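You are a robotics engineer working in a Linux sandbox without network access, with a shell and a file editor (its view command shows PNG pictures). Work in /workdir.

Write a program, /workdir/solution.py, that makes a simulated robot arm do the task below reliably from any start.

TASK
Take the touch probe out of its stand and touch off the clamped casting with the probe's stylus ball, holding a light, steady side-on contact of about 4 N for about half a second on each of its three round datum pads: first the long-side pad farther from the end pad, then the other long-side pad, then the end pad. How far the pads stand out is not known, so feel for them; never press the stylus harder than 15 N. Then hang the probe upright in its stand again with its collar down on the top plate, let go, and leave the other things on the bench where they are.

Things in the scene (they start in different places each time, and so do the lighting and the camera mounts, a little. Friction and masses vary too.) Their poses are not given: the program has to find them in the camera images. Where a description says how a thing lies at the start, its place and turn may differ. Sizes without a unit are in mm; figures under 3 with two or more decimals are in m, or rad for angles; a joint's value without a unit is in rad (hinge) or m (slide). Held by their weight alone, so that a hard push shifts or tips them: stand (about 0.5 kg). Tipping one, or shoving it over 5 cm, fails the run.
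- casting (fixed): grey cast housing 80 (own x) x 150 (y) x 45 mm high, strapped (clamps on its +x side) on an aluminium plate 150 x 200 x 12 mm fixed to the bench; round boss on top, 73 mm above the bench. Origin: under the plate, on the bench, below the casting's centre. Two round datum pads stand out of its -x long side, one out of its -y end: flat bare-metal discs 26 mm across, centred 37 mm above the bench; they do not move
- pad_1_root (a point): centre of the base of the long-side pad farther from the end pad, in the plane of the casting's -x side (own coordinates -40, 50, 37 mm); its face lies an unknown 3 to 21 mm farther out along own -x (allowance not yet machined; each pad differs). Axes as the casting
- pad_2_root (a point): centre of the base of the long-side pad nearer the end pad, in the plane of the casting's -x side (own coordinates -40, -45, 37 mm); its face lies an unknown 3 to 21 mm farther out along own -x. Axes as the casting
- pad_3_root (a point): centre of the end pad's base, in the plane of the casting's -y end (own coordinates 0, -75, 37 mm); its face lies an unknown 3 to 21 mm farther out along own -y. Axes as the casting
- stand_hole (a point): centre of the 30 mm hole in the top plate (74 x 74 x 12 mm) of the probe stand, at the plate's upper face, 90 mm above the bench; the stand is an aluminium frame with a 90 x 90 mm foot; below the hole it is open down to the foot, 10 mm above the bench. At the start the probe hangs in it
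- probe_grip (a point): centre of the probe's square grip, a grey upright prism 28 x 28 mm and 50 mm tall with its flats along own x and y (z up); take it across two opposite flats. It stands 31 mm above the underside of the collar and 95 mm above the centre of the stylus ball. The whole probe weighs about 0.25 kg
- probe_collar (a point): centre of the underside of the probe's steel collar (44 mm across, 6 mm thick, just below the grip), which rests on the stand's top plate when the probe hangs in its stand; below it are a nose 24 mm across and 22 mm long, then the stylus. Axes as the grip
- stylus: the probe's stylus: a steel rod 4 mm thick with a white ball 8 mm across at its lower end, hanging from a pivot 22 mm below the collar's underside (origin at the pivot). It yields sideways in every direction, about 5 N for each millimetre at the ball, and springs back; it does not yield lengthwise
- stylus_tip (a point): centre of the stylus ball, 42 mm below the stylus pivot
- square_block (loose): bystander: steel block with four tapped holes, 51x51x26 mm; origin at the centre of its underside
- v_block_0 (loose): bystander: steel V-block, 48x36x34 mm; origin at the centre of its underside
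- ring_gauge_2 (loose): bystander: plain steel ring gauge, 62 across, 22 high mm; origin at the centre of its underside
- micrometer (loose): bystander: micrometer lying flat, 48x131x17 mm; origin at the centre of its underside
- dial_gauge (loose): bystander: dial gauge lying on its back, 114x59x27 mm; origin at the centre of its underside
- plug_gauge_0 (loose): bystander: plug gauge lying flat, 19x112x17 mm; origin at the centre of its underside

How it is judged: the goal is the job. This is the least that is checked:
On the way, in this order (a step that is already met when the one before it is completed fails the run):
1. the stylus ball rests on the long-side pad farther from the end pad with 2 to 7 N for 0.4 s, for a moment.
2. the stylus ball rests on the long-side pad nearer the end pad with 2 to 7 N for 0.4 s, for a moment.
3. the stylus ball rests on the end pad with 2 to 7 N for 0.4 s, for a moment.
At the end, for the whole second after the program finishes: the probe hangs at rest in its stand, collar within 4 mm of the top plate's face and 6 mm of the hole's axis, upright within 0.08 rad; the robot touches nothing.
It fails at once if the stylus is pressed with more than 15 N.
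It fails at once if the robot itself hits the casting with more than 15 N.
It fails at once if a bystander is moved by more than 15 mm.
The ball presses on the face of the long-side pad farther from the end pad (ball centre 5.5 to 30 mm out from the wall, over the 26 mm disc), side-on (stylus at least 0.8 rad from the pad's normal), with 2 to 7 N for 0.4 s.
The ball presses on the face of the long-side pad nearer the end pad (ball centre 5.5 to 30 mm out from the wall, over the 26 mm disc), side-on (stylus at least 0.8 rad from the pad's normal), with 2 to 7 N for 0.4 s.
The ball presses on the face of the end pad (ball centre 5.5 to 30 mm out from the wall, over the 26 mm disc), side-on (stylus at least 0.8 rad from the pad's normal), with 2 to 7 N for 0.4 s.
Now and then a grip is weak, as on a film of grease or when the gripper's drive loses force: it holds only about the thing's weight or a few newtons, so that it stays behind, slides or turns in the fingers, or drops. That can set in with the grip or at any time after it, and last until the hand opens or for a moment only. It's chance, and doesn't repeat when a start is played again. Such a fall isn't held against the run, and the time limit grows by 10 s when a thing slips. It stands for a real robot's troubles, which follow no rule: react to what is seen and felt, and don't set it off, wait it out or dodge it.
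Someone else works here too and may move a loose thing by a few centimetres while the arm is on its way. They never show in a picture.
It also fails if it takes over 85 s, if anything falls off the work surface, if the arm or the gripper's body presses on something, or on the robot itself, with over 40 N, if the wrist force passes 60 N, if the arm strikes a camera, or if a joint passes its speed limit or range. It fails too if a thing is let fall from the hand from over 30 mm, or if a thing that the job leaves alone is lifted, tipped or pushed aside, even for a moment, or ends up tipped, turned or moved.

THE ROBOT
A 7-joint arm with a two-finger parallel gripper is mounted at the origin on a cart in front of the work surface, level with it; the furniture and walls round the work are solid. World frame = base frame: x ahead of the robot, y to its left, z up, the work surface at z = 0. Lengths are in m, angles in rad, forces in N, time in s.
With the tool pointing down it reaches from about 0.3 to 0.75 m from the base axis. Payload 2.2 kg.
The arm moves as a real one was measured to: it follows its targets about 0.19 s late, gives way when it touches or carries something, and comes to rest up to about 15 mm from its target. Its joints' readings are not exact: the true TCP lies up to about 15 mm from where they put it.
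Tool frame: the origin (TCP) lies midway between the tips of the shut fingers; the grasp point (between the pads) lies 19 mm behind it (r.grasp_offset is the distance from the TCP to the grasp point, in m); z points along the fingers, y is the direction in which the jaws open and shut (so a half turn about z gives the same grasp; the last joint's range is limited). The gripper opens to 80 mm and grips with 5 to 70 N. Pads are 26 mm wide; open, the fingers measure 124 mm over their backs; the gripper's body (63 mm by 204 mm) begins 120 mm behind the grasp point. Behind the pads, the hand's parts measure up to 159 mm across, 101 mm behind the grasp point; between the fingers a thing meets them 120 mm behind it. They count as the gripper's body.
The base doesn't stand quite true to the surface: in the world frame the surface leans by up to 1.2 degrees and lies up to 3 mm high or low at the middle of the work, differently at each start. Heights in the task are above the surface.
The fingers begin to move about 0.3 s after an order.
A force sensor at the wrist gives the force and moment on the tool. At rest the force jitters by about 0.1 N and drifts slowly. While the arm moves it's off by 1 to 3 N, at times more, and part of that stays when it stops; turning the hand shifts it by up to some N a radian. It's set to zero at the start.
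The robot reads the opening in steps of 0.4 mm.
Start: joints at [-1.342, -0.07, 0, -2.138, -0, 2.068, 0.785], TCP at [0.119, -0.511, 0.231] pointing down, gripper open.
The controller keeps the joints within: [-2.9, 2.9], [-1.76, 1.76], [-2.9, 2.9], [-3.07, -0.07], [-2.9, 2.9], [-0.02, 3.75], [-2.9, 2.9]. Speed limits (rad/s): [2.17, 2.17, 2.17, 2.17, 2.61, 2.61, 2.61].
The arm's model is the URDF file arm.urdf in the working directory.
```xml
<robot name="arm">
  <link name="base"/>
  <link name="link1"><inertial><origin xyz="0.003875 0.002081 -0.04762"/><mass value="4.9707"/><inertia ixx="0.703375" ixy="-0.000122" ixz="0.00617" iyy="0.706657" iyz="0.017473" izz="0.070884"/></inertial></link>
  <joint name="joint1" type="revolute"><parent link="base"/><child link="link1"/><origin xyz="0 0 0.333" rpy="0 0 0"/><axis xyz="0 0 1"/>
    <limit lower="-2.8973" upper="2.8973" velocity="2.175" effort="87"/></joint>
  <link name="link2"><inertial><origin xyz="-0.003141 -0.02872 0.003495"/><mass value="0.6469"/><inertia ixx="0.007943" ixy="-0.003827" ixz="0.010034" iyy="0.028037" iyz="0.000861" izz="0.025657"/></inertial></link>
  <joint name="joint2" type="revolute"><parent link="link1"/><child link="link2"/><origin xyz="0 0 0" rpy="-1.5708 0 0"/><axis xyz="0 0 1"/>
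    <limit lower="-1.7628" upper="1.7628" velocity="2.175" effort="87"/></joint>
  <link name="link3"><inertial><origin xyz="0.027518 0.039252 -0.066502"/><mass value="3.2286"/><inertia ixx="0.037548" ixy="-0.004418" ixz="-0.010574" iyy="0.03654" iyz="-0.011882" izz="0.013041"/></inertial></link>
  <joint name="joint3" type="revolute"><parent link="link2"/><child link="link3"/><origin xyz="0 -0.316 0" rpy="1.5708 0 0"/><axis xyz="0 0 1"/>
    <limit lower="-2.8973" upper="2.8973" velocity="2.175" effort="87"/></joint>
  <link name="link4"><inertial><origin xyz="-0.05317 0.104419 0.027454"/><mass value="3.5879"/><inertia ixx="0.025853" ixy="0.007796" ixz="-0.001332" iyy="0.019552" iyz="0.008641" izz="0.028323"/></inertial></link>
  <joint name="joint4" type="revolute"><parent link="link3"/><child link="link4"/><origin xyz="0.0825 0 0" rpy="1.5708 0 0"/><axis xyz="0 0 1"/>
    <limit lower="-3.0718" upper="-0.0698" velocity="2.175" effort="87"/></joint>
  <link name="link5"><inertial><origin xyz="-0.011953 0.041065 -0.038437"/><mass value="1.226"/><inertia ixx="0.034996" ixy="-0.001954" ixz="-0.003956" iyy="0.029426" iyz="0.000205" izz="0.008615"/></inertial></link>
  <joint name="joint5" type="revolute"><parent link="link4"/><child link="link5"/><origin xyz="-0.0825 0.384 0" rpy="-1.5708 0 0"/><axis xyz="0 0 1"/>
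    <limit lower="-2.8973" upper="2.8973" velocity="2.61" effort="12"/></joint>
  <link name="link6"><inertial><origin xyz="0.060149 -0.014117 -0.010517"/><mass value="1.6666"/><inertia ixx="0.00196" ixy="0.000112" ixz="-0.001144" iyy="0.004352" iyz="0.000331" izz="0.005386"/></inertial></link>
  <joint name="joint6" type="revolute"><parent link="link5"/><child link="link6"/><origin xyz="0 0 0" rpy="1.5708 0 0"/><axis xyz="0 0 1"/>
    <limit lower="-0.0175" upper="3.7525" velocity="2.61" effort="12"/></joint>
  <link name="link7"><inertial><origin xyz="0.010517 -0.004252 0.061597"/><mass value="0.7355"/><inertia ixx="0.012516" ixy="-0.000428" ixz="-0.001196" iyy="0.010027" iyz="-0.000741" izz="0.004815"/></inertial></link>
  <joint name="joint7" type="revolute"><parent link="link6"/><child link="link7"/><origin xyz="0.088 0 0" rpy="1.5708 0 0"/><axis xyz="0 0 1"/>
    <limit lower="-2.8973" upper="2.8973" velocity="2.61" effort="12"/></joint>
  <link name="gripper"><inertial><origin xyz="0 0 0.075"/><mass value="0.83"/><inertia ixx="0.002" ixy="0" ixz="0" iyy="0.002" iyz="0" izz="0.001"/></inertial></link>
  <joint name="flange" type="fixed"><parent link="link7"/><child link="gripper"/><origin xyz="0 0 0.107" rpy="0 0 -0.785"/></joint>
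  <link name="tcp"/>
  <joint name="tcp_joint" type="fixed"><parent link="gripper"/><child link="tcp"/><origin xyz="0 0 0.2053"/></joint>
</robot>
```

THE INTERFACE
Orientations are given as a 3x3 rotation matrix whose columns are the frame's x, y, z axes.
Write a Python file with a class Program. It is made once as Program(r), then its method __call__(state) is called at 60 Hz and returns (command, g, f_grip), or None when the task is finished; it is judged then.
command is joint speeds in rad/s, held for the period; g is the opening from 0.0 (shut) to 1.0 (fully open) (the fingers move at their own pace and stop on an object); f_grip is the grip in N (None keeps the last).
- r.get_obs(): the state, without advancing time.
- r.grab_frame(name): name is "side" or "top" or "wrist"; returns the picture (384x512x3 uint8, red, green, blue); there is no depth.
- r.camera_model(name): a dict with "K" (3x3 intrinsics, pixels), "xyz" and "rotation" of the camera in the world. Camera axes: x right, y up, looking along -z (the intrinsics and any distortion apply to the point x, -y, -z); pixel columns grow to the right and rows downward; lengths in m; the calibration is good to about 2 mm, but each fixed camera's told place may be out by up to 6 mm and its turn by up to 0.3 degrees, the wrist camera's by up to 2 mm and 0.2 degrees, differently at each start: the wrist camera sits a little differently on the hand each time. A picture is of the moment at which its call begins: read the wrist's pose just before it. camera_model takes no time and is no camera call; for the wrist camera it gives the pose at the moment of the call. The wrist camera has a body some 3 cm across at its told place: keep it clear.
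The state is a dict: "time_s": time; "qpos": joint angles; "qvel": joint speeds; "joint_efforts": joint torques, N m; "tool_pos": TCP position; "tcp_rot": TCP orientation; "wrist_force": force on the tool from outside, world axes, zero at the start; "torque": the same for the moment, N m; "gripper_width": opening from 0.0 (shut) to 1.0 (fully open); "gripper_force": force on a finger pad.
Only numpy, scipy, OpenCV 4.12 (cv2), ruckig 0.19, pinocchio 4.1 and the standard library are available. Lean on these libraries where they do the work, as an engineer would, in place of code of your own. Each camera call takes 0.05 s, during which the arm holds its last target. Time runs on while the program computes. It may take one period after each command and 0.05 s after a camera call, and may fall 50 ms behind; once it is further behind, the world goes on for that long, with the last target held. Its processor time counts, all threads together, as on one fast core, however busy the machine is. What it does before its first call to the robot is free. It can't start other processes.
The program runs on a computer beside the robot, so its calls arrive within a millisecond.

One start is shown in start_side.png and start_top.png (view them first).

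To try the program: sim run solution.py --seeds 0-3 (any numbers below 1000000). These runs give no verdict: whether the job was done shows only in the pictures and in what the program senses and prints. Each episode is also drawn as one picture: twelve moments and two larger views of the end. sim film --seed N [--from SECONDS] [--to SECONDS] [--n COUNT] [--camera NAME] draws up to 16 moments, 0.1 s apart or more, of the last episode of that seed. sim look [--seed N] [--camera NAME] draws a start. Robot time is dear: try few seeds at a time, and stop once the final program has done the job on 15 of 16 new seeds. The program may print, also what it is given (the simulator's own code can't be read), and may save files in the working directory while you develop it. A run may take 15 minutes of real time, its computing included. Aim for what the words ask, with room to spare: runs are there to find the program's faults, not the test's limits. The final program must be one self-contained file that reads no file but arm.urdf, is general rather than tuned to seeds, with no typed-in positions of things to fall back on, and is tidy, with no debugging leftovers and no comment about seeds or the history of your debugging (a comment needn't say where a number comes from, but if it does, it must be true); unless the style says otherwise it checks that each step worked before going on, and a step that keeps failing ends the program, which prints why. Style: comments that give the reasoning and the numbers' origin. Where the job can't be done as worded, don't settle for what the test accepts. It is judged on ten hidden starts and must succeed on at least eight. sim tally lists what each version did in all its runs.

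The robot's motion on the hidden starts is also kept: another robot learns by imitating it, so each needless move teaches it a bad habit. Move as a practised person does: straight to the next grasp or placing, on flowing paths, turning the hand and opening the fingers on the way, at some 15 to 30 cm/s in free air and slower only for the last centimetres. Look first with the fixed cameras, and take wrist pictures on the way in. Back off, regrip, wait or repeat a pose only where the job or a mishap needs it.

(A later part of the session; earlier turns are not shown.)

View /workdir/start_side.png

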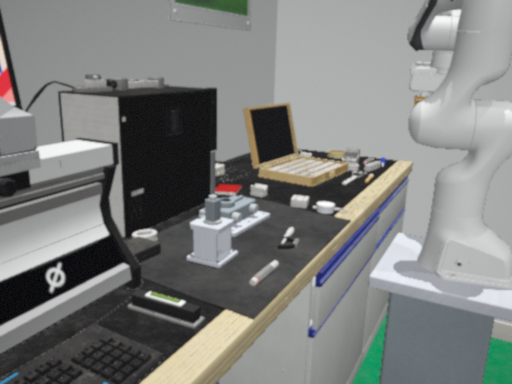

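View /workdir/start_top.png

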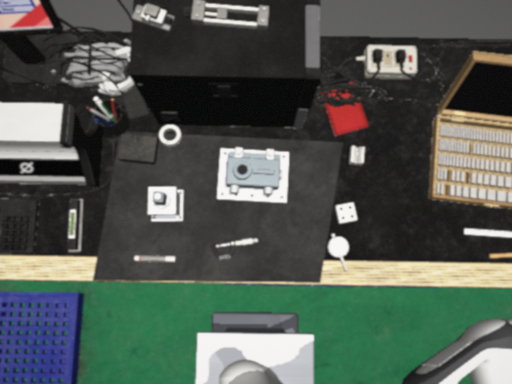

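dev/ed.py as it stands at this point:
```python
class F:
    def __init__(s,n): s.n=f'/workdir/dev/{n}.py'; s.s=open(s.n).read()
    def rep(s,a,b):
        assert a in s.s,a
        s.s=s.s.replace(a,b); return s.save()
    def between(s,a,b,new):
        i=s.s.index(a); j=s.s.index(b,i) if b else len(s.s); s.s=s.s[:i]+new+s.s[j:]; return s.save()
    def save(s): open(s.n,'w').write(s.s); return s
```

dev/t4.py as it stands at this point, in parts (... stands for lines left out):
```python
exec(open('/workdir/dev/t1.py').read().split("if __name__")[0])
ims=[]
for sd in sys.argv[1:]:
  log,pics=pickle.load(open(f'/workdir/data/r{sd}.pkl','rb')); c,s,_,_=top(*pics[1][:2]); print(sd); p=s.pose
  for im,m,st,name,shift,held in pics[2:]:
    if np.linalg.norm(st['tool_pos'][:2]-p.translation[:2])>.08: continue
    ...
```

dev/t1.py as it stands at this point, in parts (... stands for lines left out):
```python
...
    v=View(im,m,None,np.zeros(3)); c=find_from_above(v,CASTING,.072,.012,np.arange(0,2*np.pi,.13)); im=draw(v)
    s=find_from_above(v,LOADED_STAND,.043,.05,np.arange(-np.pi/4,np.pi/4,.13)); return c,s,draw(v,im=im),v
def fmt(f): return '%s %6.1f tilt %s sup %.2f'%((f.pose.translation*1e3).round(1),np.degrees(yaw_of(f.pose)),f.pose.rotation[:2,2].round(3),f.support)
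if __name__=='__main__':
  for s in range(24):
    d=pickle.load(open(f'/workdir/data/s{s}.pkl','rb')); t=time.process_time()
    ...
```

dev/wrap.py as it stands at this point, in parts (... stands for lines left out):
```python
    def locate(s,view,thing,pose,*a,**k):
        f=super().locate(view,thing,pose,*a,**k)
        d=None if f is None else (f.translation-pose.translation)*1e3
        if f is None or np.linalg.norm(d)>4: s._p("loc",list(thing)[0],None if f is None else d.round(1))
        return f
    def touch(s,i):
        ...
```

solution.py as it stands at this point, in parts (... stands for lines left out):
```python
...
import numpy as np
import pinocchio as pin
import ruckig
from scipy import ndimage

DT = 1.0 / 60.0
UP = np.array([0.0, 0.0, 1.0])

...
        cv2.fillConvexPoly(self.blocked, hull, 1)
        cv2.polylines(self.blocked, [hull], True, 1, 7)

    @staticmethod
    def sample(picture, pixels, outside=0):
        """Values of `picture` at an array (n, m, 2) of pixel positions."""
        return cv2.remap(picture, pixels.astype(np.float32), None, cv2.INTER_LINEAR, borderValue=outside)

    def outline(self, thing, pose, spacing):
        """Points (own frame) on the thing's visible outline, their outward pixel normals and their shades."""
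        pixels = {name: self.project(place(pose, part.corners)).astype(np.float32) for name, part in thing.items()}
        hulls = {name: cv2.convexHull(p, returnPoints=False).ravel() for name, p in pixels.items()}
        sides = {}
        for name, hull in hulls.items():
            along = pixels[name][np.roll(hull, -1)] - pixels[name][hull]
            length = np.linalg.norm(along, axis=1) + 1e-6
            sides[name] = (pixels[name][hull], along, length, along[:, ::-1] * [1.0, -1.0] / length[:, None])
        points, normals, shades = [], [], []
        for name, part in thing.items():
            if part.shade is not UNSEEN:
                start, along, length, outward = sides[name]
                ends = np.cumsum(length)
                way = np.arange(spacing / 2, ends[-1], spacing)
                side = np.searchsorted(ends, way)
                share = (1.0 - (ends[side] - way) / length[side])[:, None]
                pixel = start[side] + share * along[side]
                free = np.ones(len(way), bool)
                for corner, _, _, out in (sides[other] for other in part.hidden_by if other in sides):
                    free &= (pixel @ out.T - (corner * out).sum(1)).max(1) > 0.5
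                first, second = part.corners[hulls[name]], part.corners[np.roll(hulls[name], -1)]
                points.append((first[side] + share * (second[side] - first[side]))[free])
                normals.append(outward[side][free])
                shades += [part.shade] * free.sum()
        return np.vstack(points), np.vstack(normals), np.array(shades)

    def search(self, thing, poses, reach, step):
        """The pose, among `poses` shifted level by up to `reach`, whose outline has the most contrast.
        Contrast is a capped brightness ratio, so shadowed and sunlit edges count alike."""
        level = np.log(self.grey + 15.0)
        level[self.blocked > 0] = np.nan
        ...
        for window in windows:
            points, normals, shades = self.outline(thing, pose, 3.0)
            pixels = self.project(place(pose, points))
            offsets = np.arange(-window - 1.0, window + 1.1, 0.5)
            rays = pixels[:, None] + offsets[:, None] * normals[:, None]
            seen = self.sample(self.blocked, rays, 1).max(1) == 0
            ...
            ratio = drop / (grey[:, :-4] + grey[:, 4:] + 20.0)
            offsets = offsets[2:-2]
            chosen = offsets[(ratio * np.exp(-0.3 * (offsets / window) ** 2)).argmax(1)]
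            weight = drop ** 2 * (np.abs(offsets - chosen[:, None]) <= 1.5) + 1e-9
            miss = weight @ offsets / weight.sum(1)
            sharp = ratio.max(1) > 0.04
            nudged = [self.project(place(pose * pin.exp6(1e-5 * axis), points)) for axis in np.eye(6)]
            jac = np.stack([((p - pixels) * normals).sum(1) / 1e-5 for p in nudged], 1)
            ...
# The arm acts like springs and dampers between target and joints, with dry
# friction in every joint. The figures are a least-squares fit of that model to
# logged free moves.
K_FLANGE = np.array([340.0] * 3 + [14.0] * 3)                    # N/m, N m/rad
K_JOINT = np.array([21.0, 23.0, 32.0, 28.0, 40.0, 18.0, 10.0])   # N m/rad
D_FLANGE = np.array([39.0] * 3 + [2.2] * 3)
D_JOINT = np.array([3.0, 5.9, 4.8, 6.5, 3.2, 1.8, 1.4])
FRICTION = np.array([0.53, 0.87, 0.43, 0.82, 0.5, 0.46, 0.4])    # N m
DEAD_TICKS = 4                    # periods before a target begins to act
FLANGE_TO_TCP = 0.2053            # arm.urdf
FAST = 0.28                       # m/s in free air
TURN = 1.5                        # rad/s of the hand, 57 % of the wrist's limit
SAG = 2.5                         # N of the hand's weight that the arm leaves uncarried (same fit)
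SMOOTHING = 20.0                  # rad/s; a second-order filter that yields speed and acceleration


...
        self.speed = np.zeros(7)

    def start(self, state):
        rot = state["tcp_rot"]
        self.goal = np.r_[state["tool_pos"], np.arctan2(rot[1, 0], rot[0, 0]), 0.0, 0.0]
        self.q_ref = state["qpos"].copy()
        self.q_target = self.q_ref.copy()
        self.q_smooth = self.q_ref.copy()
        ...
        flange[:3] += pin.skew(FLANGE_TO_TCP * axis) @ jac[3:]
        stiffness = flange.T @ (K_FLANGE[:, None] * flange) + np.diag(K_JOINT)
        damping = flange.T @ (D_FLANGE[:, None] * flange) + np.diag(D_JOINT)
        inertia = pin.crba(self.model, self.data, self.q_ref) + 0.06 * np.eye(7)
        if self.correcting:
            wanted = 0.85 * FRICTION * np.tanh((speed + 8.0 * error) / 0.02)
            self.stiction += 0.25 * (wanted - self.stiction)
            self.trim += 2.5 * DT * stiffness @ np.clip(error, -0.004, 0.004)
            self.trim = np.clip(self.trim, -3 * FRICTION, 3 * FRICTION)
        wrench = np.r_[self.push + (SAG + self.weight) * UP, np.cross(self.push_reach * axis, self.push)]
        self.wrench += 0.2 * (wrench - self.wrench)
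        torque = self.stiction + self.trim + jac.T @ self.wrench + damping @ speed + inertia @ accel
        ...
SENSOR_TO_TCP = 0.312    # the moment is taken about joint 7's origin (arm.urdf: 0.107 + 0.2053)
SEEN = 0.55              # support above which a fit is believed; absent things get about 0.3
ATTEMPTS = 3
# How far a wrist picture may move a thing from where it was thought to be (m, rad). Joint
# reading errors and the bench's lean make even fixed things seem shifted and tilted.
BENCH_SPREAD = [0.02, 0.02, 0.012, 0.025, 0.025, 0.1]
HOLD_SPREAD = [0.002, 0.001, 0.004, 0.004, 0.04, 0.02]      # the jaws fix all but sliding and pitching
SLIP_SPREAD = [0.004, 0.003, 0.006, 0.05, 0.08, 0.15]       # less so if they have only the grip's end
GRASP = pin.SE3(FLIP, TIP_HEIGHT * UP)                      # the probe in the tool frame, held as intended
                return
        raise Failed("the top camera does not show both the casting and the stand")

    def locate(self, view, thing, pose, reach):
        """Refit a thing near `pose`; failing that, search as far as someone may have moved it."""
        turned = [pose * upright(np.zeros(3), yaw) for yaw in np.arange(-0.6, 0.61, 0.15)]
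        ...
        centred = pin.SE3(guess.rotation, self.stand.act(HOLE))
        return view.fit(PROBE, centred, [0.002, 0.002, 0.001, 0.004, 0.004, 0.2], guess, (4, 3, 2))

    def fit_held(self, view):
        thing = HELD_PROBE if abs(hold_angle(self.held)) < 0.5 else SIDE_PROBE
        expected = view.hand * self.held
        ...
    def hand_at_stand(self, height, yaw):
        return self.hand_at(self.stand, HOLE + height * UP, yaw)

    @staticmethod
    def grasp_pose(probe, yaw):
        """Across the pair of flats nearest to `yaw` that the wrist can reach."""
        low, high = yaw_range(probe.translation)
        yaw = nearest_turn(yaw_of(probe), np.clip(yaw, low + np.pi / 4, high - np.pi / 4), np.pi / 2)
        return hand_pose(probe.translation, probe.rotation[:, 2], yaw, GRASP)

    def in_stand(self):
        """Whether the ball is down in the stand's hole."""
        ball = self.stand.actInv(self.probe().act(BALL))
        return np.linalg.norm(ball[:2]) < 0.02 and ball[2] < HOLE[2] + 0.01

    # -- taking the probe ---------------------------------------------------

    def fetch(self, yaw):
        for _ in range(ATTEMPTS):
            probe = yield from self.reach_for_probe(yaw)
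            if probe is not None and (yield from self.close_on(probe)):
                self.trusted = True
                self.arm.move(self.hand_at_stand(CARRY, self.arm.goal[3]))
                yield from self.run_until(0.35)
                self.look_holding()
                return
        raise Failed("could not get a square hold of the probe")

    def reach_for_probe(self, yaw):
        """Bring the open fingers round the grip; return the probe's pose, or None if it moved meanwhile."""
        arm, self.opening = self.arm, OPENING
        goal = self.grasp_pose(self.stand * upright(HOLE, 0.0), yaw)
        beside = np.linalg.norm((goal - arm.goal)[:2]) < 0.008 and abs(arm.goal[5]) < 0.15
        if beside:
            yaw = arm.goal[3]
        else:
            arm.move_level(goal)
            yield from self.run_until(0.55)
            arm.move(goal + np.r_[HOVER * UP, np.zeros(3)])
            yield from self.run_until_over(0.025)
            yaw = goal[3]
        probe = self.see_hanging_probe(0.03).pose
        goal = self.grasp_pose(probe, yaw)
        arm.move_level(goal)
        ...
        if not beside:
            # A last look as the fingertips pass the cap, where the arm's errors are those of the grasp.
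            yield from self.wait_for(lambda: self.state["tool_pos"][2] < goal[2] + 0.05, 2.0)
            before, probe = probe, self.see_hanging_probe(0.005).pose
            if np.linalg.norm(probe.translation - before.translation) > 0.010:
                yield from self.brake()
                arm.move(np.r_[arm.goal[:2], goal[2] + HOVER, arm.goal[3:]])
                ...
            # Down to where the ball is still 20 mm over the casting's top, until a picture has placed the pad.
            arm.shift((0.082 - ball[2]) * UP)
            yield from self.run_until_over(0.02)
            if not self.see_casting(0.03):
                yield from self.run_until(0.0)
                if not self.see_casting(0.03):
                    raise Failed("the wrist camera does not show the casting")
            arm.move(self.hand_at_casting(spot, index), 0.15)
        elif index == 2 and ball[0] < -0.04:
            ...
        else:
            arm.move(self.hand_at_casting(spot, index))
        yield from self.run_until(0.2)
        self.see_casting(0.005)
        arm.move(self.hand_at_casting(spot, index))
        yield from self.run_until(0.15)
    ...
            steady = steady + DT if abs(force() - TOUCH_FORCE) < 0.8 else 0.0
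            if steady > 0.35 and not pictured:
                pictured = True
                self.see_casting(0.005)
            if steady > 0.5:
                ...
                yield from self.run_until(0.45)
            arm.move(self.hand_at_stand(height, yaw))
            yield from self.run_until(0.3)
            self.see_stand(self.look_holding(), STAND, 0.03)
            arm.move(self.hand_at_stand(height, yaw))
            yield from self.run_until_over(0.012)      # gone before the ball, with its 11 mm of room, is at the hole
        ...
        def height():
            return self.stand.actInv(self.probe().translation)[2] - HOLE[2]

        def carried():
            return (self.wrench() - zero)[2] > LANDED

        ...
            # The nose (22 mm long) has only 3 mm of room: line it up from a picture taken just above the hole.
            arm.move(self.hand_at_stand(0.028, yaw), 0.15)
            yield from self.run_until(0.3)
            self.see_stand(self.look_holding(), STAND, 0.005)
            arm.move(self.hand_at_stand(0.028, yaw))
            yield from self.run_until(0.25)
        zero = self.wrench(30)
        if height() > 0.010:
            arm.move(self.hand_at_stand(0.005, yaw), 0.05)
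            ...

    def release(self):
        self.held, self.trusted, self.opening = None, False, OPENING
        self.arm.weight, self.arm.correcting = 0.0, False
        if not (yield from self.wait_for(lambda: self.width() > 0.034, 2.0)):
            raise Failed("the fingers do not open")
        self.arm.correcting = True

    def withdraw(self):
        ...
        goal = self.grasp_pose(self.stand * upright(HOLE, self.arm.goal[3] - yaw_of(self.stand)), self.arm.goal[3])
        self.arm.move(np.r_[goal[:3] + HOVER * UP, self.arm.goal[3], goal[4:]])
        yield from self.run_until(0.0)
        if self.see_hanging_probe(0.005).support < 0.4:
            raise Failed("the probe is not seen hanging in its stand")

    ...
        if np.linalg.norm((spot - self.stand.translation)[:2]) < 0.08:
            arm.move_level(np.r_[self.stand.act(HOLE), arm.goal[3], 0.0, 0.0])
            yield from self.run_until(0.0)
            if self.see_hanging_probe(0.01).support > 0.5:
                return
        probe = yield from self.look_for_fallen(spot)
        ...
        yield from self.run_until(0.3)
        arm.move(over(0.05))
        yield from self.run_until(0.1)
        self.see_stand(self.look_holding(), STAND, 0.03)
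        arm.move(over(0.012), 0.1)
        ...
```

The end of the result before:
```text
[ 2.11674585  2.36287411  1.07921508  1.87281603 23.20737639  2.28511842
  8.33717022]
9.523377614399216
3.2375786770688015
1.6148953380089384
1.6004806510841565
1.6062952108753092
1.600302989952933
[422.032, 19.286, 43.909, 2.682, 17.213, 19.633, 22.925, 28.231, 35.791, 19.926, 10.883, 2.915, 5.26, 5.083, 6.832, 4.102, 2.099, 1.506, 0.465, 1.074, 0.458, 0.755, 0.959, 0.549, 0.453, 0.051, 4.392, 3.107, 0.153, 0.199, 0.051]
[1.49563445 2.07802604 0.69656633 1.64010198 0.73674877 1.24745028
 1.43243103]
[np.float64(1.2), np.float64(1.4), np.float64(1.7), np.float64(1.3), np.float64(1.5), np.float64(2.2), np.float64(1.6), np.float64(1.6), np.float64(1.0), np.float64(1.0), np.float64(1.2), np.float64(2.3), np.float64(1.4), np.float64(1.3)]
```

```bash
cd /workdir/dev; python3 - <<'E'
from ed import F
a=F('part_arm')
a.between("K_FLANGE =","DEAD_TICKS =",'''K_FLANGE = np.array([420.0] * 3 + [19.0] * 3)                    # N/m, N m/rad
K_JOINT = np.array([17.0, 20.0, 23.0, 28.0, 36.0, 20.0, 11.0])   # N m/rad
D_FLANGE = np.array([44.0] * 3 + [2.7] * 3)
D_JOINT = np.array([2.9, 5.3, 5.1, 6.8, 4.1, 2.1, 1.5])
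FRICTION = np.array([0.47, 1.07, 0.46, 0.76, 0.96, 0.55, 0.45])  # N m
ROTOR_INERTIA = 0.05              # kg m^2
SAG, SAG_REACH = 3.1, -0.15       # N of the hand's weight that the arm leaves uncarried, and where along the tool
''')
a.rep("SAG = 2.5                         # N of the hand's weight that the arm leaves uncarried (same fit)\n","")
a.rep("np.cross(self.push_reach * axis, self.push)]","np.cross(axis, self.push_reach * self.push + SAG_REACH * SAG * UP)]").rep("0.06 * np.eye(7)","ROTOR_INERTIA * np.eye(7)")
s=F('part_see')
s.rep('''            weight = drop ** 2 * (np.abs(offsets - chosen[:, None]) <= 1.5) + 1e-9
            miss = weight @ offsets / weight.sum(1)
''','''            miss = chosen
            for _ in range(NIT):
                weight = drop ** 2 * (np.abs(offsets - miss[:, None]) <= HW) + 1e-9
                miss = weight @ offsets / weight.sum(1)
''').rep("np.arange(-window - 1.0, window + 1.1, 0.5)","np.arange(-window - EX, window + EX + .1, 0.5)")
E
cat > t7.py <<'E'
exec(open('/workdir/dev/t1.py').read().split("if __name__")[0])
NIT,HW,EX=1,1.5,1.
D=[]
for sd in (0,1,2,3,8,9,10,11,12,13,14,15):
  log,pics=pickle.load(open(f'/workdir/data/r{sd}.pkl','rb')); c,s,_,_=top(*pics[1][:2]); V=[]
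  for im,m,st,name,shift,held in pics[2:]:
    if np.linalg.norm(st['tool_pos'][:2]-s.pose.translation[:2])>.09: continue
    H=pin.SE3(st['tcp_rot'],st['tool_pos']); v=View(im,m,H,shift); T=LOADED_STAND
    if held is not None: v.block(place(H*pin.SE3(held),PROBE_BULK)); T=STAND
    V.append((v,T))
  D.append((s.pose,V))
for NIT,HW,EX in ((1,1.5,1.),(3,1.5,1.),(3,2.,2.),(3,2.5,3.),(3,3.5,3.)):
  E=[]
  for p0,V in D:
    v,T=V[-1]; ref=v.fit(T,p0,[.02,.02,.012,.025,.025,.1],v.search(T,[p0],.03,.005),windows=(8,5,3,2)).pose; e=[]
    for k in (0,1,-3,-2):
        v,T=V[k]; p=p0 if k>=0 else ref; sp={0:[.02,.02,.012,.01,.01,.1],1:[.02,.02,.012,.025,.025,.1]}.get(k,[.02,.02,.002,.005,.005,.1])
        f=v.fit(T,p,sp,v.search(T,[p],.03,.005),windows=(8,5,3,2)); d=ref.actInv(f.pose.act(.09*UP))-.09*UP
        e.append([np.hypot(*d[:2])*1e3,d[2]*1e3,np.linalg.norm(f.pose.rotation[:2,2]-ref.rotation[:2,2])*1e3,100-f.support*100])
    E.append(e)
  print(NIT,HW,EX); E=np.abs(E); print(np.c_[E.mean(0),E.max(0)].round(1))
E
python3 t7.py
```

```text
1 1.5 1.0
[[ 2.4  4.7 17.7  5.8  3.4  9.8 35.2 25.2]
 [ 1.9  1.1  8.6  1.8  3.2  4.2 16.8  7.8]
 [ 1.5  0.3  1.8  4.9  4.6  1.   2.7 25.2]
 [ 0.6  0.4  0.5  4.3  2.2  0.6  1.  11.3]]
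3 1.5 1.0
[[ 2.4  4.8 17.6  5.6  3.5  9.5 36.3 24.1]
 [ 1.9  1.1  9.4  2.4  3.4  4.1 20.   7.8]
 [ 1.6  0.3  1.8  5.1  5.   0.9  2.6 26.2]
 [ 0.6  0.4  0.5  4.3  2.1  0.8  0.9 11.3]]
3 2.0 2.0
[[ 2.5  4.7 17.7  6.2  3.6  8.6 36.1 26.4]
 [ 2.   1.2  9.3  2.7  3.4  4.1 18.8  7.8]
 [ 1.6  0.3  1.7  5.5  5.   0.8  2.5 26.2]
 [ 0.6  0.4  0.5  5.2  2.2  0.8  0.9 11.3]]
3 2.5 3.0
[[ 2.5  4.5 17.2  6.3  3.6  7.9 36.1 27.1]
 [ 2.   1.3  9.6  3.   3.5  4.  18.8  7.8]
 [ 1.5  0.3  1.6  5.5  5.   0.7  2.5 25.8]
 [ 0.6  0.5  0.5  6.   2.1  0.9  0.9 11.4]]
3 3.5 3.0
[[ 2.5  4.3 17.4  6.2  3.6  7.9 36.1 25.7]
 [ 2.   1.3  9.5  3.2  3.5  4.  18.   7.8]
 [ 1.5  0.3  1.6  5.6  4.7  0.7  2.4 25.8]
 [ 0.6  0.5  0.5  5.7  2.2  0.9  1.  11.4]]
```

```bash
cd /workdir/dev; python3 - <<'E'
from ed import F
import re
s=F('part_see')
s.between("            miss = chosen\n","            sharp =",'''            weight = drop ** 2 * (np.abs(offsets - chosen[:, None]) <= 1.5) + 1e-9
            miss = weight @ offsets / weight.sum(1)
''').rep("np.arange(-window - EX, window + EX + .1, 0.5)","np.arange(-window - 1.0, window + 1.1, 0.5)")
s.s=re.sub(r" *self.res = .*\n","",s.s); s.save()
a=F('part_arm')
a.rep('''        rot = state["tcp_rot"]
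        self.goal = np.r_[state["tool_pos"], np.arctan2(rot[1, 0], rot[0, 0]), 0.0, 0.0]
''','''        yaw, roll, pitch = Rotation.from_matrix(state["tcp_rot"] @ FLIP).as_euler("ZXY")
        self.goal = np.r_[state["tool_pos"], yaw, roll, -pitch]
''')
h=F('part_head').rep("from scipy import ndimage\n","from scipy import ndimage\nfrom scipy.spatial.transform import Rotation\n")
h.s='''"""Touch off a clamped casting with a hand-held probe, and hang the probe up again.

The top camera gives the rough places of casting and stand. The arm's readings are
out by up to 15 mm, so every close approach is steered by wrist pictures taken on the
way in, by fitting the things' outlines to the picture's edges. The pads are found by
feel. If the probe slips it is put back and taken afresh; if it falls it is picked up.

Lengths are in m and angles in rad unless a comment says otherwise.
"""
'''+h.s; h.save()
t=F('part_task')
t.between("# How far a wrist picture","HOLD_SPREAD =",'''# How far a wrist picture may move a thing from where it was thought to be, along and about its
# own axes. Reading errors and the bench's lean make even fixed things seem shifted and tilted.
IN_PASSING = [0.02, 0.02, 0.012, 0.01, 0.01, 0.1]           # blurred by speed: little can be learnt about tilt
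CLOSE_BY = [0.02, 0.02, 0.012, 0.025, 0.025, 0.1]
SEEN_BEFORE = [0.02, 0.02, 0.002, 0.005, 0.005, 0.1]        # height and tilt are known, but it may have been pushed
''')
t.between("    def locate(","    def fit_held",'''    @staticmethod
    def locate(view, thing, pose, spread):
        """Refit a thing near `pose`; failing that, search as far as someone may have moved it."""
        turned = [pose * upright(np.zeros(3), yaw) for yaw in np.arange(-0.6, 0.61, 0.15)]
        fits = []
        for poses, reach in (([pose], 0.03), (turned, 0.07)):
            guess = view.search(thing, poses, reach, 0.005)
            fits.append(view.fit(thing, guess, spread, windows=(8, 5, 3, 2)))
            if fits[-1].support > 0.72:
                break
        best = max(fits, key=lambda fit: fit.support)
        return best.pose if best.support > SEEN else None

    def see_stand(self, view, thing, spread):
        pose = self.locate(view, thing, self.stand, spread)
        if pose is None:
            raise Failed("the wrist camera does not show the stand")
        self.stand = pose

    def see_casting(self, spread):
        """Refit the casting and say whether that worked. It is fixed, so a poor view leaves the old pose good."""
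        pose = self.locate(self.look_holding(), CASTING, self.casting, spread)
        self.casting = self.casting if pose is None else pose
        return pose is not None

    def see_hanging_probe(self, spread):
        """Fit the probe in its stand. It may sit 3 mm off centre, at any turn."""
        view = self.picture()
        self.see_stand(view, LOADED_STAND, spread)
        poses = [self.stand * upright(HOLE, yaw) for yaw in np.arange(-np.pi / 4, np.pi / 4, 0.1)]
        guess = view.search(PROBE, poses, 0.002, 0.002)
        centred = pin.SE3(guess.rotation, self.stand.act(HOLE))
        return view.fit(PROBE, centred, [0.002, 0.002, 0.001, 0.004, 0.004, 0.2], guess, (4, 3, 2))

''')
t.rep("self.see_hanging_probe(0.03).pose","self.see_hanging_probe(CLOSE_BY if beside else IN_PASSING).pose")
t.rep("self.see_hanging_probe(0.005).pose","self.see_hanging_probe(CLOSE_BY).pose")
t.rep("self.see_hanging_probe(0.005).support","self.see_hanging_probe(CLOSE_BY).support").rep("self.see_hanging_probe(0.01).support","self.see_hanging_probe(CLOSE_BY).support")
t.rep("np.linalg.norm(probe.translation - before.translation) > 0.010","np.linalg.norm((probe.translation - before.translation)[:2]) > 0.010")
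t.rep('''            if not self.see_casting(0.03):
                yield from self.run_until(0.0)
                if not self.see_casting(0.03):''','''            if not self.see_casting(IN_PASSING):
                yield from self.run_until(0.0)
                if not self.see_casting(CLOSE_BY):''').rep("self.see_casting(0.005)","self.see_casting(CLOSE_BY)")
t.rep("STAND, 0.03)","STAND, SEEN_BEFORE)")
t.rep('''            self.see_stand(self.look_holding(), STAND, 0.005)
            arm.move(self.hand_at_stand(0.028, yaw))
            yield from self.run_until(0.25)
''','''            # With the hand at a slant the arm's errors are not those of the earlier pictures.
            self.see_stand(self.look_holding(), STAND, CLOSE_BY if abs(arm.goal[5]) > 0.5 else SEEN_BEFORE)
            arm.move(self.hand_at_stand(0.028, yaw))
            yield from self.run_until(0.25)
            yield from self.wait_for(lined_up, 1.2)
''')
t.rep('''        def carried():''','''        def lined_up():
            return np.linalg.norm(self.stand.actInv(self.probe().act(-0.022 * UP))[:2]) < 0.002

        def carried():''')
t.rep('''        self.arm.weight, self.arm.correcting = 0.0, False
''','''        self.arm.weight, self.arm.correcting = 0.0, False
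        # The target has run on below the landing; take that back, or the freed hand would dip.
        self.arm.shift((self.state["tool_pos"] - self.arm.goal[:3])[2] * UP)
''')
w=F('wrap').rep("if f is None or np.linalg.norm(d)>4:","if f is None or np.linalg.norm(d)>6:")
E
cd ..; cat dev/part_head.py dev/part_see.py dev/part_arm.py dev/part_task.py > solution.py
cat > dev/t8.py <<'E'
import sys,pickle; sys.path.insert(0,'/workdir')
from solution import *
rng=np.random.default_rng(0); bad=n=0; PS=[]
for sd in (0,1,2,3,8,9,10,11,12,13,14,15):
  log,pics=pickle.load(open(f'/workdir/data/r{sd}.pkl','rb')); s=find_from_above(View(*pics[1][:2],None,np.zeros(3)),LOADED_STAND,.047,.05,np.arange(-np.pi/4,np.pi/4,.13)).pose
  for im,m,st,name,shift,held in pics[2:]:
    if np.linalg.norm(st['tool_pos'][:2]-s.translation[:2])>.09: continue
    H=pin.SE3(st['tcp_rot'],st['tool_pos']); v=View(im,m,H,shift); T=LOADED_STAND
    if held is not None: v.block(place(H*pin.SE3(held),PROBE_BULK)); T=STAND
    s=Program.locate(v,T,s,CLOSE_BY)
    if held is None:
        g=v.search(PROBE,[s*upright(HOLE,y) for y in np.arange(-np.pi/4,np.pi/4,.1)],.002,.002); f=v.fit(PROBE,pin.SE3(g.rotation,s.act(HOLE)),[.002,.002,.001,.004,.004,.2],g,(4,3,2)); PS.append((sd,round(f.support,2),round(yaw_of(f.pose),2)))
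    for k in range(4):
        a=rng.uniform(0,7); p=s*upright(rng.uniform(.02,.055)*np.array([np.cos(a),np.sin(a),0]),rng.uniform(-.35,.35)); f=Program.locate(v,T,p,SEEN_BEFORE); n+=1
        e=99 if f is None else np.linalg.norm(f.act(HOLE)-s.act(HOLE))*1e3
        if e>4: bad+=1; print(sd,st['time_s'],round(e,1))
print(bad,n); print([tuple(map(float,p)) for p in PS])
E
python3 dev/t8.py; sed -n '/^def yaw_range/,$p' solution.py | sed -n '1,260p'
```

```text
3 4.1833 18.4
3 18.0833 99
8 19.1917 15.5
8 19.1917 15.5
8 19.1917 15.4
11 4.225 18.7
14 4.2833 21.8
15 7.25 20.7
8 344
[(0.0, 0.88, 0.45), (0.0, 0.84, 0.46), (0.0, 0.92, 0.19), (1.0, 0.97, -0.29), (1.0, 0.74, -0.28), (1.0, 0.81, -0.15), (2.0, 0.85, -0.21), (2.0, 0.71, -0.17), (2.0, 0.91, -0.1), (3.0, 0.77, -0.07), (3.0, 0.83, -0.07), (3.0, 0.98, -0.16), (8.0, 0.89, -0.09), (8.0, 0.75, -0.11), (8.0, 0.86, -0.0), (9.0, 0.82, -0.18), (9.0, 0.85, -0.16), (9.0, 0.82, 0.15), (10.0, 1.0, -0.11), (10.0, 0.88, -0.1), (10.0, 0.95, -0.18), (11.0, 0.39, 0.24), (11.0, 0.96, 0.31), (11.0, 0.95, 0.13), (12.0, 1.0, -0.17), (12.0, 0.96, -0.17), (12.0, 0.88, -0.18), (13.0, 1.0, -0.39), (13.0, 0.91, -0.38), (13.0, 0.88, -0.15), (14.0, 0.95, -0.25), (14.0, 0.75, -0.25), (14.0, 0.72, -0.29), (15.0, 0.42, 0.31), (15.0, 0.68, 0.62), (15.0, 0.7, 0.62), (15.0, 0.93, -0.09)]
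def yaw_range(position):
    """Hand yaws that keep joint 7 within 2.75 rad (of its 2.9) with the fingers down at `position`."""
    middle = np.arctan2(position[1], position[0]) + np.pi / 4
    return middle - 2.75, middle + 2.75


class Stroke:
    """One straight, jerk-limited displacement. Strokes add up, so overlapping
    two rounds the corner between them and a correction needs no stop."""

    def __init__(self, delta, speed, briskness):
        self.delta, self.time = delta, 0.0
        length = max(np.linalg.norm(delta[:3]), 1e-4)
        angle = max(np.abs(delta[3:]).max(), 1e-4)
        plan = ruckig.InputParameter(1)
        plan.target_position = [1.0]
        plan.max_velocity = [min(speed / length, TURN * np.sqrt(briskness) / angle)]
        plan.max_acceleration = [briskness * min(0.8 / length, 4.0 / angle)]      # m/s^2, rad/s^2
        plan.max_jerk = [min(4.0 / length, 20.0 / angle, 2000.0)]
        self.profile = ruckig.Trajectory(1)
        ruckig.Ruckig(1).calculate(plan, self.profile)

    def time_left(self):
        return self.profile.duration - self.time

    def rest(self):
        return self.delta * (1.0 - self.profile.at_time(min(self.time, self.profile.duration))[0][0])


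class Arm:
    """Turns strokes into joint speeds, and works off the arm's sag and stiction."""

    def __init__(self):
        self.model = pin.buildModelFromUrdf("arm.urdf")
        self.data = self.model.createData()
        self.tcp = self.model.getFrameId("tcp")
        self.strokes = []
        self.rate = 1.0               # of the strokes' clock; run down to brake
        self.briskness = 1.0          # share of the usual acceleration
        self.correcting = True        # off in contact, where the path error is not the arm's fault
        self.weight = 0.0             # N carried in the fingers
        self.push = np.zeros(3)       # N to exert on the world ...
        self.push_reach = 0.0         # ... this far beyond the TCP
        self.wrench = np.zeros(6)
        self.stiction = np.zeros(7)
        self.trim = np.zeros(7)
        self.speed = np.zeros(7)

    def start(self, state):
        yaw, roll, pitch = Rotation.from_matrix(state["tcp_rot"] @ FLIP).as_euler("ZXY")
        self.goal = np.r_[state["tool_pos"], yaw, roll, -pitch]
        self.q_ref = state["qpos"].copy()
        self.q_target = self.q_ref.copy()
        self.q_smooth = self.q_ref.copy()
        self.history = deque([self.q_ref] * DEAD_TICKS, DEAD_TICKS)
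        self.last_time = state["time_s"]

    def move(self, goal, speed=FAST):
        goal = np.array(goal, float)
        self.strokes.append(Stroke(goal - self.goal, speed, self.briskness))
        self.goal = goal

    def shift(self, offset, speed=FAST):
        self.move(self.goal + np.r_[offset, np.zeros(3)], speed)

    def move_level(self, goal):
        """Go over `goal` at the height already aimed for."""
        self.move(np.r_[goal[:2], self.goal[2], goal[3:]])

    def reference(self):
        return self.goal - sum(s.rest() for s in self.strokes)

    def time_left(self):
        return max([s.time_left() for s in self.strokes], default=0.0)

    def cancel(self):
        self.goal, self.strokes, self.rate = self.reference(), [], 1.0

    def jacobian(self, q):
        return pin.computeFrameJacobian(self.model, self.data, q, self.tcp, pin.LOCAL_WORLD_ALIGNED)

    def solve(self, pose, q):
        """Newton steps from the last solution; joint 3 is spare and stays put, which keeps the elbow up."""
        for _ in range(2):
            jac = self.jacobian(q)
            now = pin.updateFramePlacement(self.model, self.data, self.tcp)
            error = np.r_[pose[:3] - now.translation, pin.log3(hand_rotation(pose) @ now.rotation.T)]
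            jac[:, 2] *= 0.0
            q = q + jac.T @ np.linalg.solve(jac @ jac.T + 1e-5 * np.eye(6), error)
        return np.clip(q, self.model.lowerPositionLimit + 0.06, self.model.upperPositionLimit - 0.06)

    def command(self, state):
        # A camera call holds the target for some periods; the arm catches up meanwhile.
        for _ in range(min(round((state["time_s"] - self.last_time) / DT) - 1, DEAD_TICKS)):
            self.history.append(self.q_smooth)
        self.last_time = state["time_s"]
        for stroke in self.strokes:
            stroke.time += DT * self.rate
        self.strokes = [s for s in self.strokes if s.time_left() > 0.0]
        pose = self.reference()
        self.q_ref = self.solve(pose, self.q_ref)
        accel = SMOOTHING ** 2 * (self.q_ref - self.q_smooth) - 2 * SMOOTHING * self.speed
        self.speed = speed = self.speed + accel * DT
        self.q_smooth = self.q_smooth + speed * DT
        error = self.history[0] - state["qpos"]
        self.history.append(self.q_smooth)

        jac, axis = self.jacobian(self.q_ref), hand_rotation(pose)[:, 2]
        flange = jac.copy()
        flange[:3] += pin.skew(FLANGE_TO_TCP * axis) @ jac[3:]
        stiffness = flange.T @ (K_FLANGE[:, None] * flange) + np.diag(K_JOINT)
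        damping = flange.T @ (D_FLANGE[:, None] * flange) + np.diag(D_JOINT)
        inertia = pin.crba(self.model, self.data, self.q_ref) + ROTOR_INERTIA * np.eye(7)
        if self.correcting:
            wanted = 0.85 * FRICTION * np.tanh((speed + 8.0 * error) / 0.02)
            self.stiction += 0.25 * (wanted - self.stiction)
            self.trim += 2.5 * DT * stiffness @ np.clip(error, -0.004, 0.004)
            self.trim = np.clip(self.trim, -3 * FRICTION, 3 * FRICTION)
        wrench = np.r_[self.push + (SAG + self.weight) * UP, np.cross(axis, self.push_reach * self.push + SAG_REACH * SAG * UP)]
        self.wrench += 0.2 * (wrench - self.wrench)
        torque = self.stiction + self.trim + jac.T @ self.wrench + damping @ speed + inertia @ accel
        target = self.q_smooth + np.linalg.solve(stiffness, torque)
        command = np.clip((target - self.q_target) / DT, -1.9, 1.9)
        self.q_target = self.q_target + command * DT
        return command


# ---------------------------------------------------------------------------
# The job
# ---------------------------------------------------------------------------
HOLE = np.array([0.0, 0.0, 0.090])      # in the stand
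BALL = np.array([0.0, 0.0, -0.064])     # in the probe
PADS = [(np.array([-0.040, 0.050, 0.037]), np.array([-1.0, 0.0, 0.0])),      # root and normal, in the casting,
        (np.array([-0.040, -0.045, 0.037]), np.array([-1.0, 0.0, 0.0])),     # in the order of touching
        (np.array([0.0, -0.075, 0.037]), np.array([0.0, -1.0, 0.0]))]
PROBE_WEIGHT = 2.45      # N
FULL_OPENING = 0.080
OPENING = 0.060          # 16 mm of air on each side of the grip
GRIP_FORCE = 60.0        # N
TIP_HEIGHT = 0.013       # of the TCP over the collar's underside: the grip's centre (31) less the grasp offset (19), plus 1
HOVER = 0.075            # TCP over the grasp: clears the probe's cap (47 mm) with the arm's 15 mm error
CARRY = 0.092            # collar over the stand: the ball (68 mm lower) clears the top plate by 24 mm
STANDOFF = 0.032         # ball centre from the wall: longest pad (21) + ball (4) + 7 mm for errors
CREEP = 0.014            # m/s; some 6 kg of arm meeting the 5 N/mm stylus at this speed make under 3 N
TOUCH_FORCE = 4.0        # N
LANDED = 3.2             # N of rise in the upward force: the probe's weight and a little more
SENSOR_TO_TCP = 0.312    # the moment is taken about joint 7's origin (arm.urdf: 0.107 + 0.2053)
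SEEN = 0.55              # support above which a fit is believed; absent things get about 0.3
ATTEMPTS = 3
# How far a wrist picture may move a thing from where it was thought to be, along and about its
# own axes. Reading errors and the bench's lean make even fixed things seem shifted and tilted.
IN_PASSING = [0.02, 0.02, 0.012, 0.01, 0.01, 0.1]           # blurred by speed: little can be learnt about tilt
CLOSE_BY = [0.02, 0.02, 0.012, 0.025, 0.025, 0.1]
SEEN_BEFORE = [0.02, 0.02, 0.002, 0.005, 0.005, 0.1]        # height and tilt are known, but it may have been pushed
HOLD_SPREAD = [0.002, 0.001, 0.004, 0.004, 0.04, 0.02]      # the jaws fix all but sliding and pitching
SLIP_SPREAD = [0.004, 0.003, 0.006, 0.05, 0.08, 0.15]       # less so if they have only the grip's end
GRASP = pin.SE3(FLIP, TIP_HEIGHT * UP)                      # the probe in the tool frame, held as intended


class Failed(Exception):
    """The job cannot go on."""


class Slipped(Exception):
    """The hold on the probe is no longer what it was."""


class Program:
    """The job is written as a generator; each `yield` lets one control period pass."""

    def __init__(self, r):
        self.r = r
        self.arm = Arm()
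        self.opening = FULL_OPENING
        self.shift = np.zeros(3)
        self.casting = self.stand = None
        self.held = None              # the probe's pose in the tool frame, while it is in the fingers
        self.trusted = False          # the hold has given no cause for doubt
        self.wrenches = deque(maxlen=60)
        self.steps = self.job()

    def __call__(self, state):
        self.state = state
        self.wrenches.append(np.r_[state["wrist_force"], state["torque"]])
        try:
            next(self.steps)
        except StopIteration:
            return None
        except Failed as reason:
            print("Stopped:", reason)
            return None
        return self.arm.command(self.state), self.opening / FULL_OPENING, GRIP_FORCE

    def job(self):
        self.survey()
        touched, mishaps = 0, 0
        while mishaps < 2 * ATTEMPTS:
            try:
                if mishaps:
                    yield from self.recover()
                while touched < len(PADS):
                    if self.held is None:
                        yield from self.fetch(self.pad_yaw(touched))
                    yield from self.go_to_pad(touched)
                    yield from self.touch(touched)
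                    touched += 1
                if self.held is not None:
                    yield from self.hang(self.arm.goal[3])
                yield from self.withdraw()
                return
            except Slipped as sign:
                print(f"{self.state['time_s']:.1f} s: {sign}")
                mishaps += 1
        raise Failed("the probe keeps slipping in the fingers")

    # -- senses -------------------------------------------------------------

    def hand(self):
        return pin.SE3(self.state["tcp_rot"], self.state["tool_pos"])

    def probe(self):
        return self.hand() * self.held

    def width(self):
        return self.state["gripper_width"] * FULL_OPENING

    def firm(self):
        return self.state["gripper_force"] > 0.6 * GRIP_FORCE

    def wrench(self, periods=3):
        return np.median(list(self.wrenches)[-periods:], axis=0)

    def side_force(self, zero):
        """Level force on the ball. It is taken from the moment: on a lever of 0.39 m that is some five
        times quieter than the force reading, and far less disturbed by the arm's motion."""
        lever = self.probe().act(BALL) - self.hand().act(-SENSOR_TO_TCP * UP)
        return np.cross((self.wrench() - zero)[3:], lever) / (lever @ lever)

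    def picture(self, name="wrist"):
        hand, camera = self.hand(), self.r.camera_model(name)
        view = View(self.r.grab_frame(name), camera, hand, self.shift if name == "wrist" else np.zeros(3))
        self.state = self.r.get_obs()
        return view

    def survey(self):
        """Find casting and stand from above. That is good to a centimetre or two as the arm
        reckons; wrist pictures on the way in, which share the arm's errors, do the rest."""
        self.arm.start(self.state)
        self.shift = camera_shift(self.picture())
        for _ in range(ATTEMPTS):
            top = self.picture("top")
            casting = find_from_above(top, CASTING, 0.073, 0.012, np.arange(0.0, 2 * np.pi, 0.13))
            stand = find_from_above(top, LOADED_STAND, 0.047, 0.05, np.arange(-np.pi / 4, np.pi / 4, 0.13))
            if casting and stand and min(casting.support, stand.support) > SEEN:
                self.casting, self.stand = casting.pose, stand.pose
                return
        raise Failed("the top camera does not show both the casting and the stand")

    @staticmethod
    def locate(view, thing, pose, spread):
```

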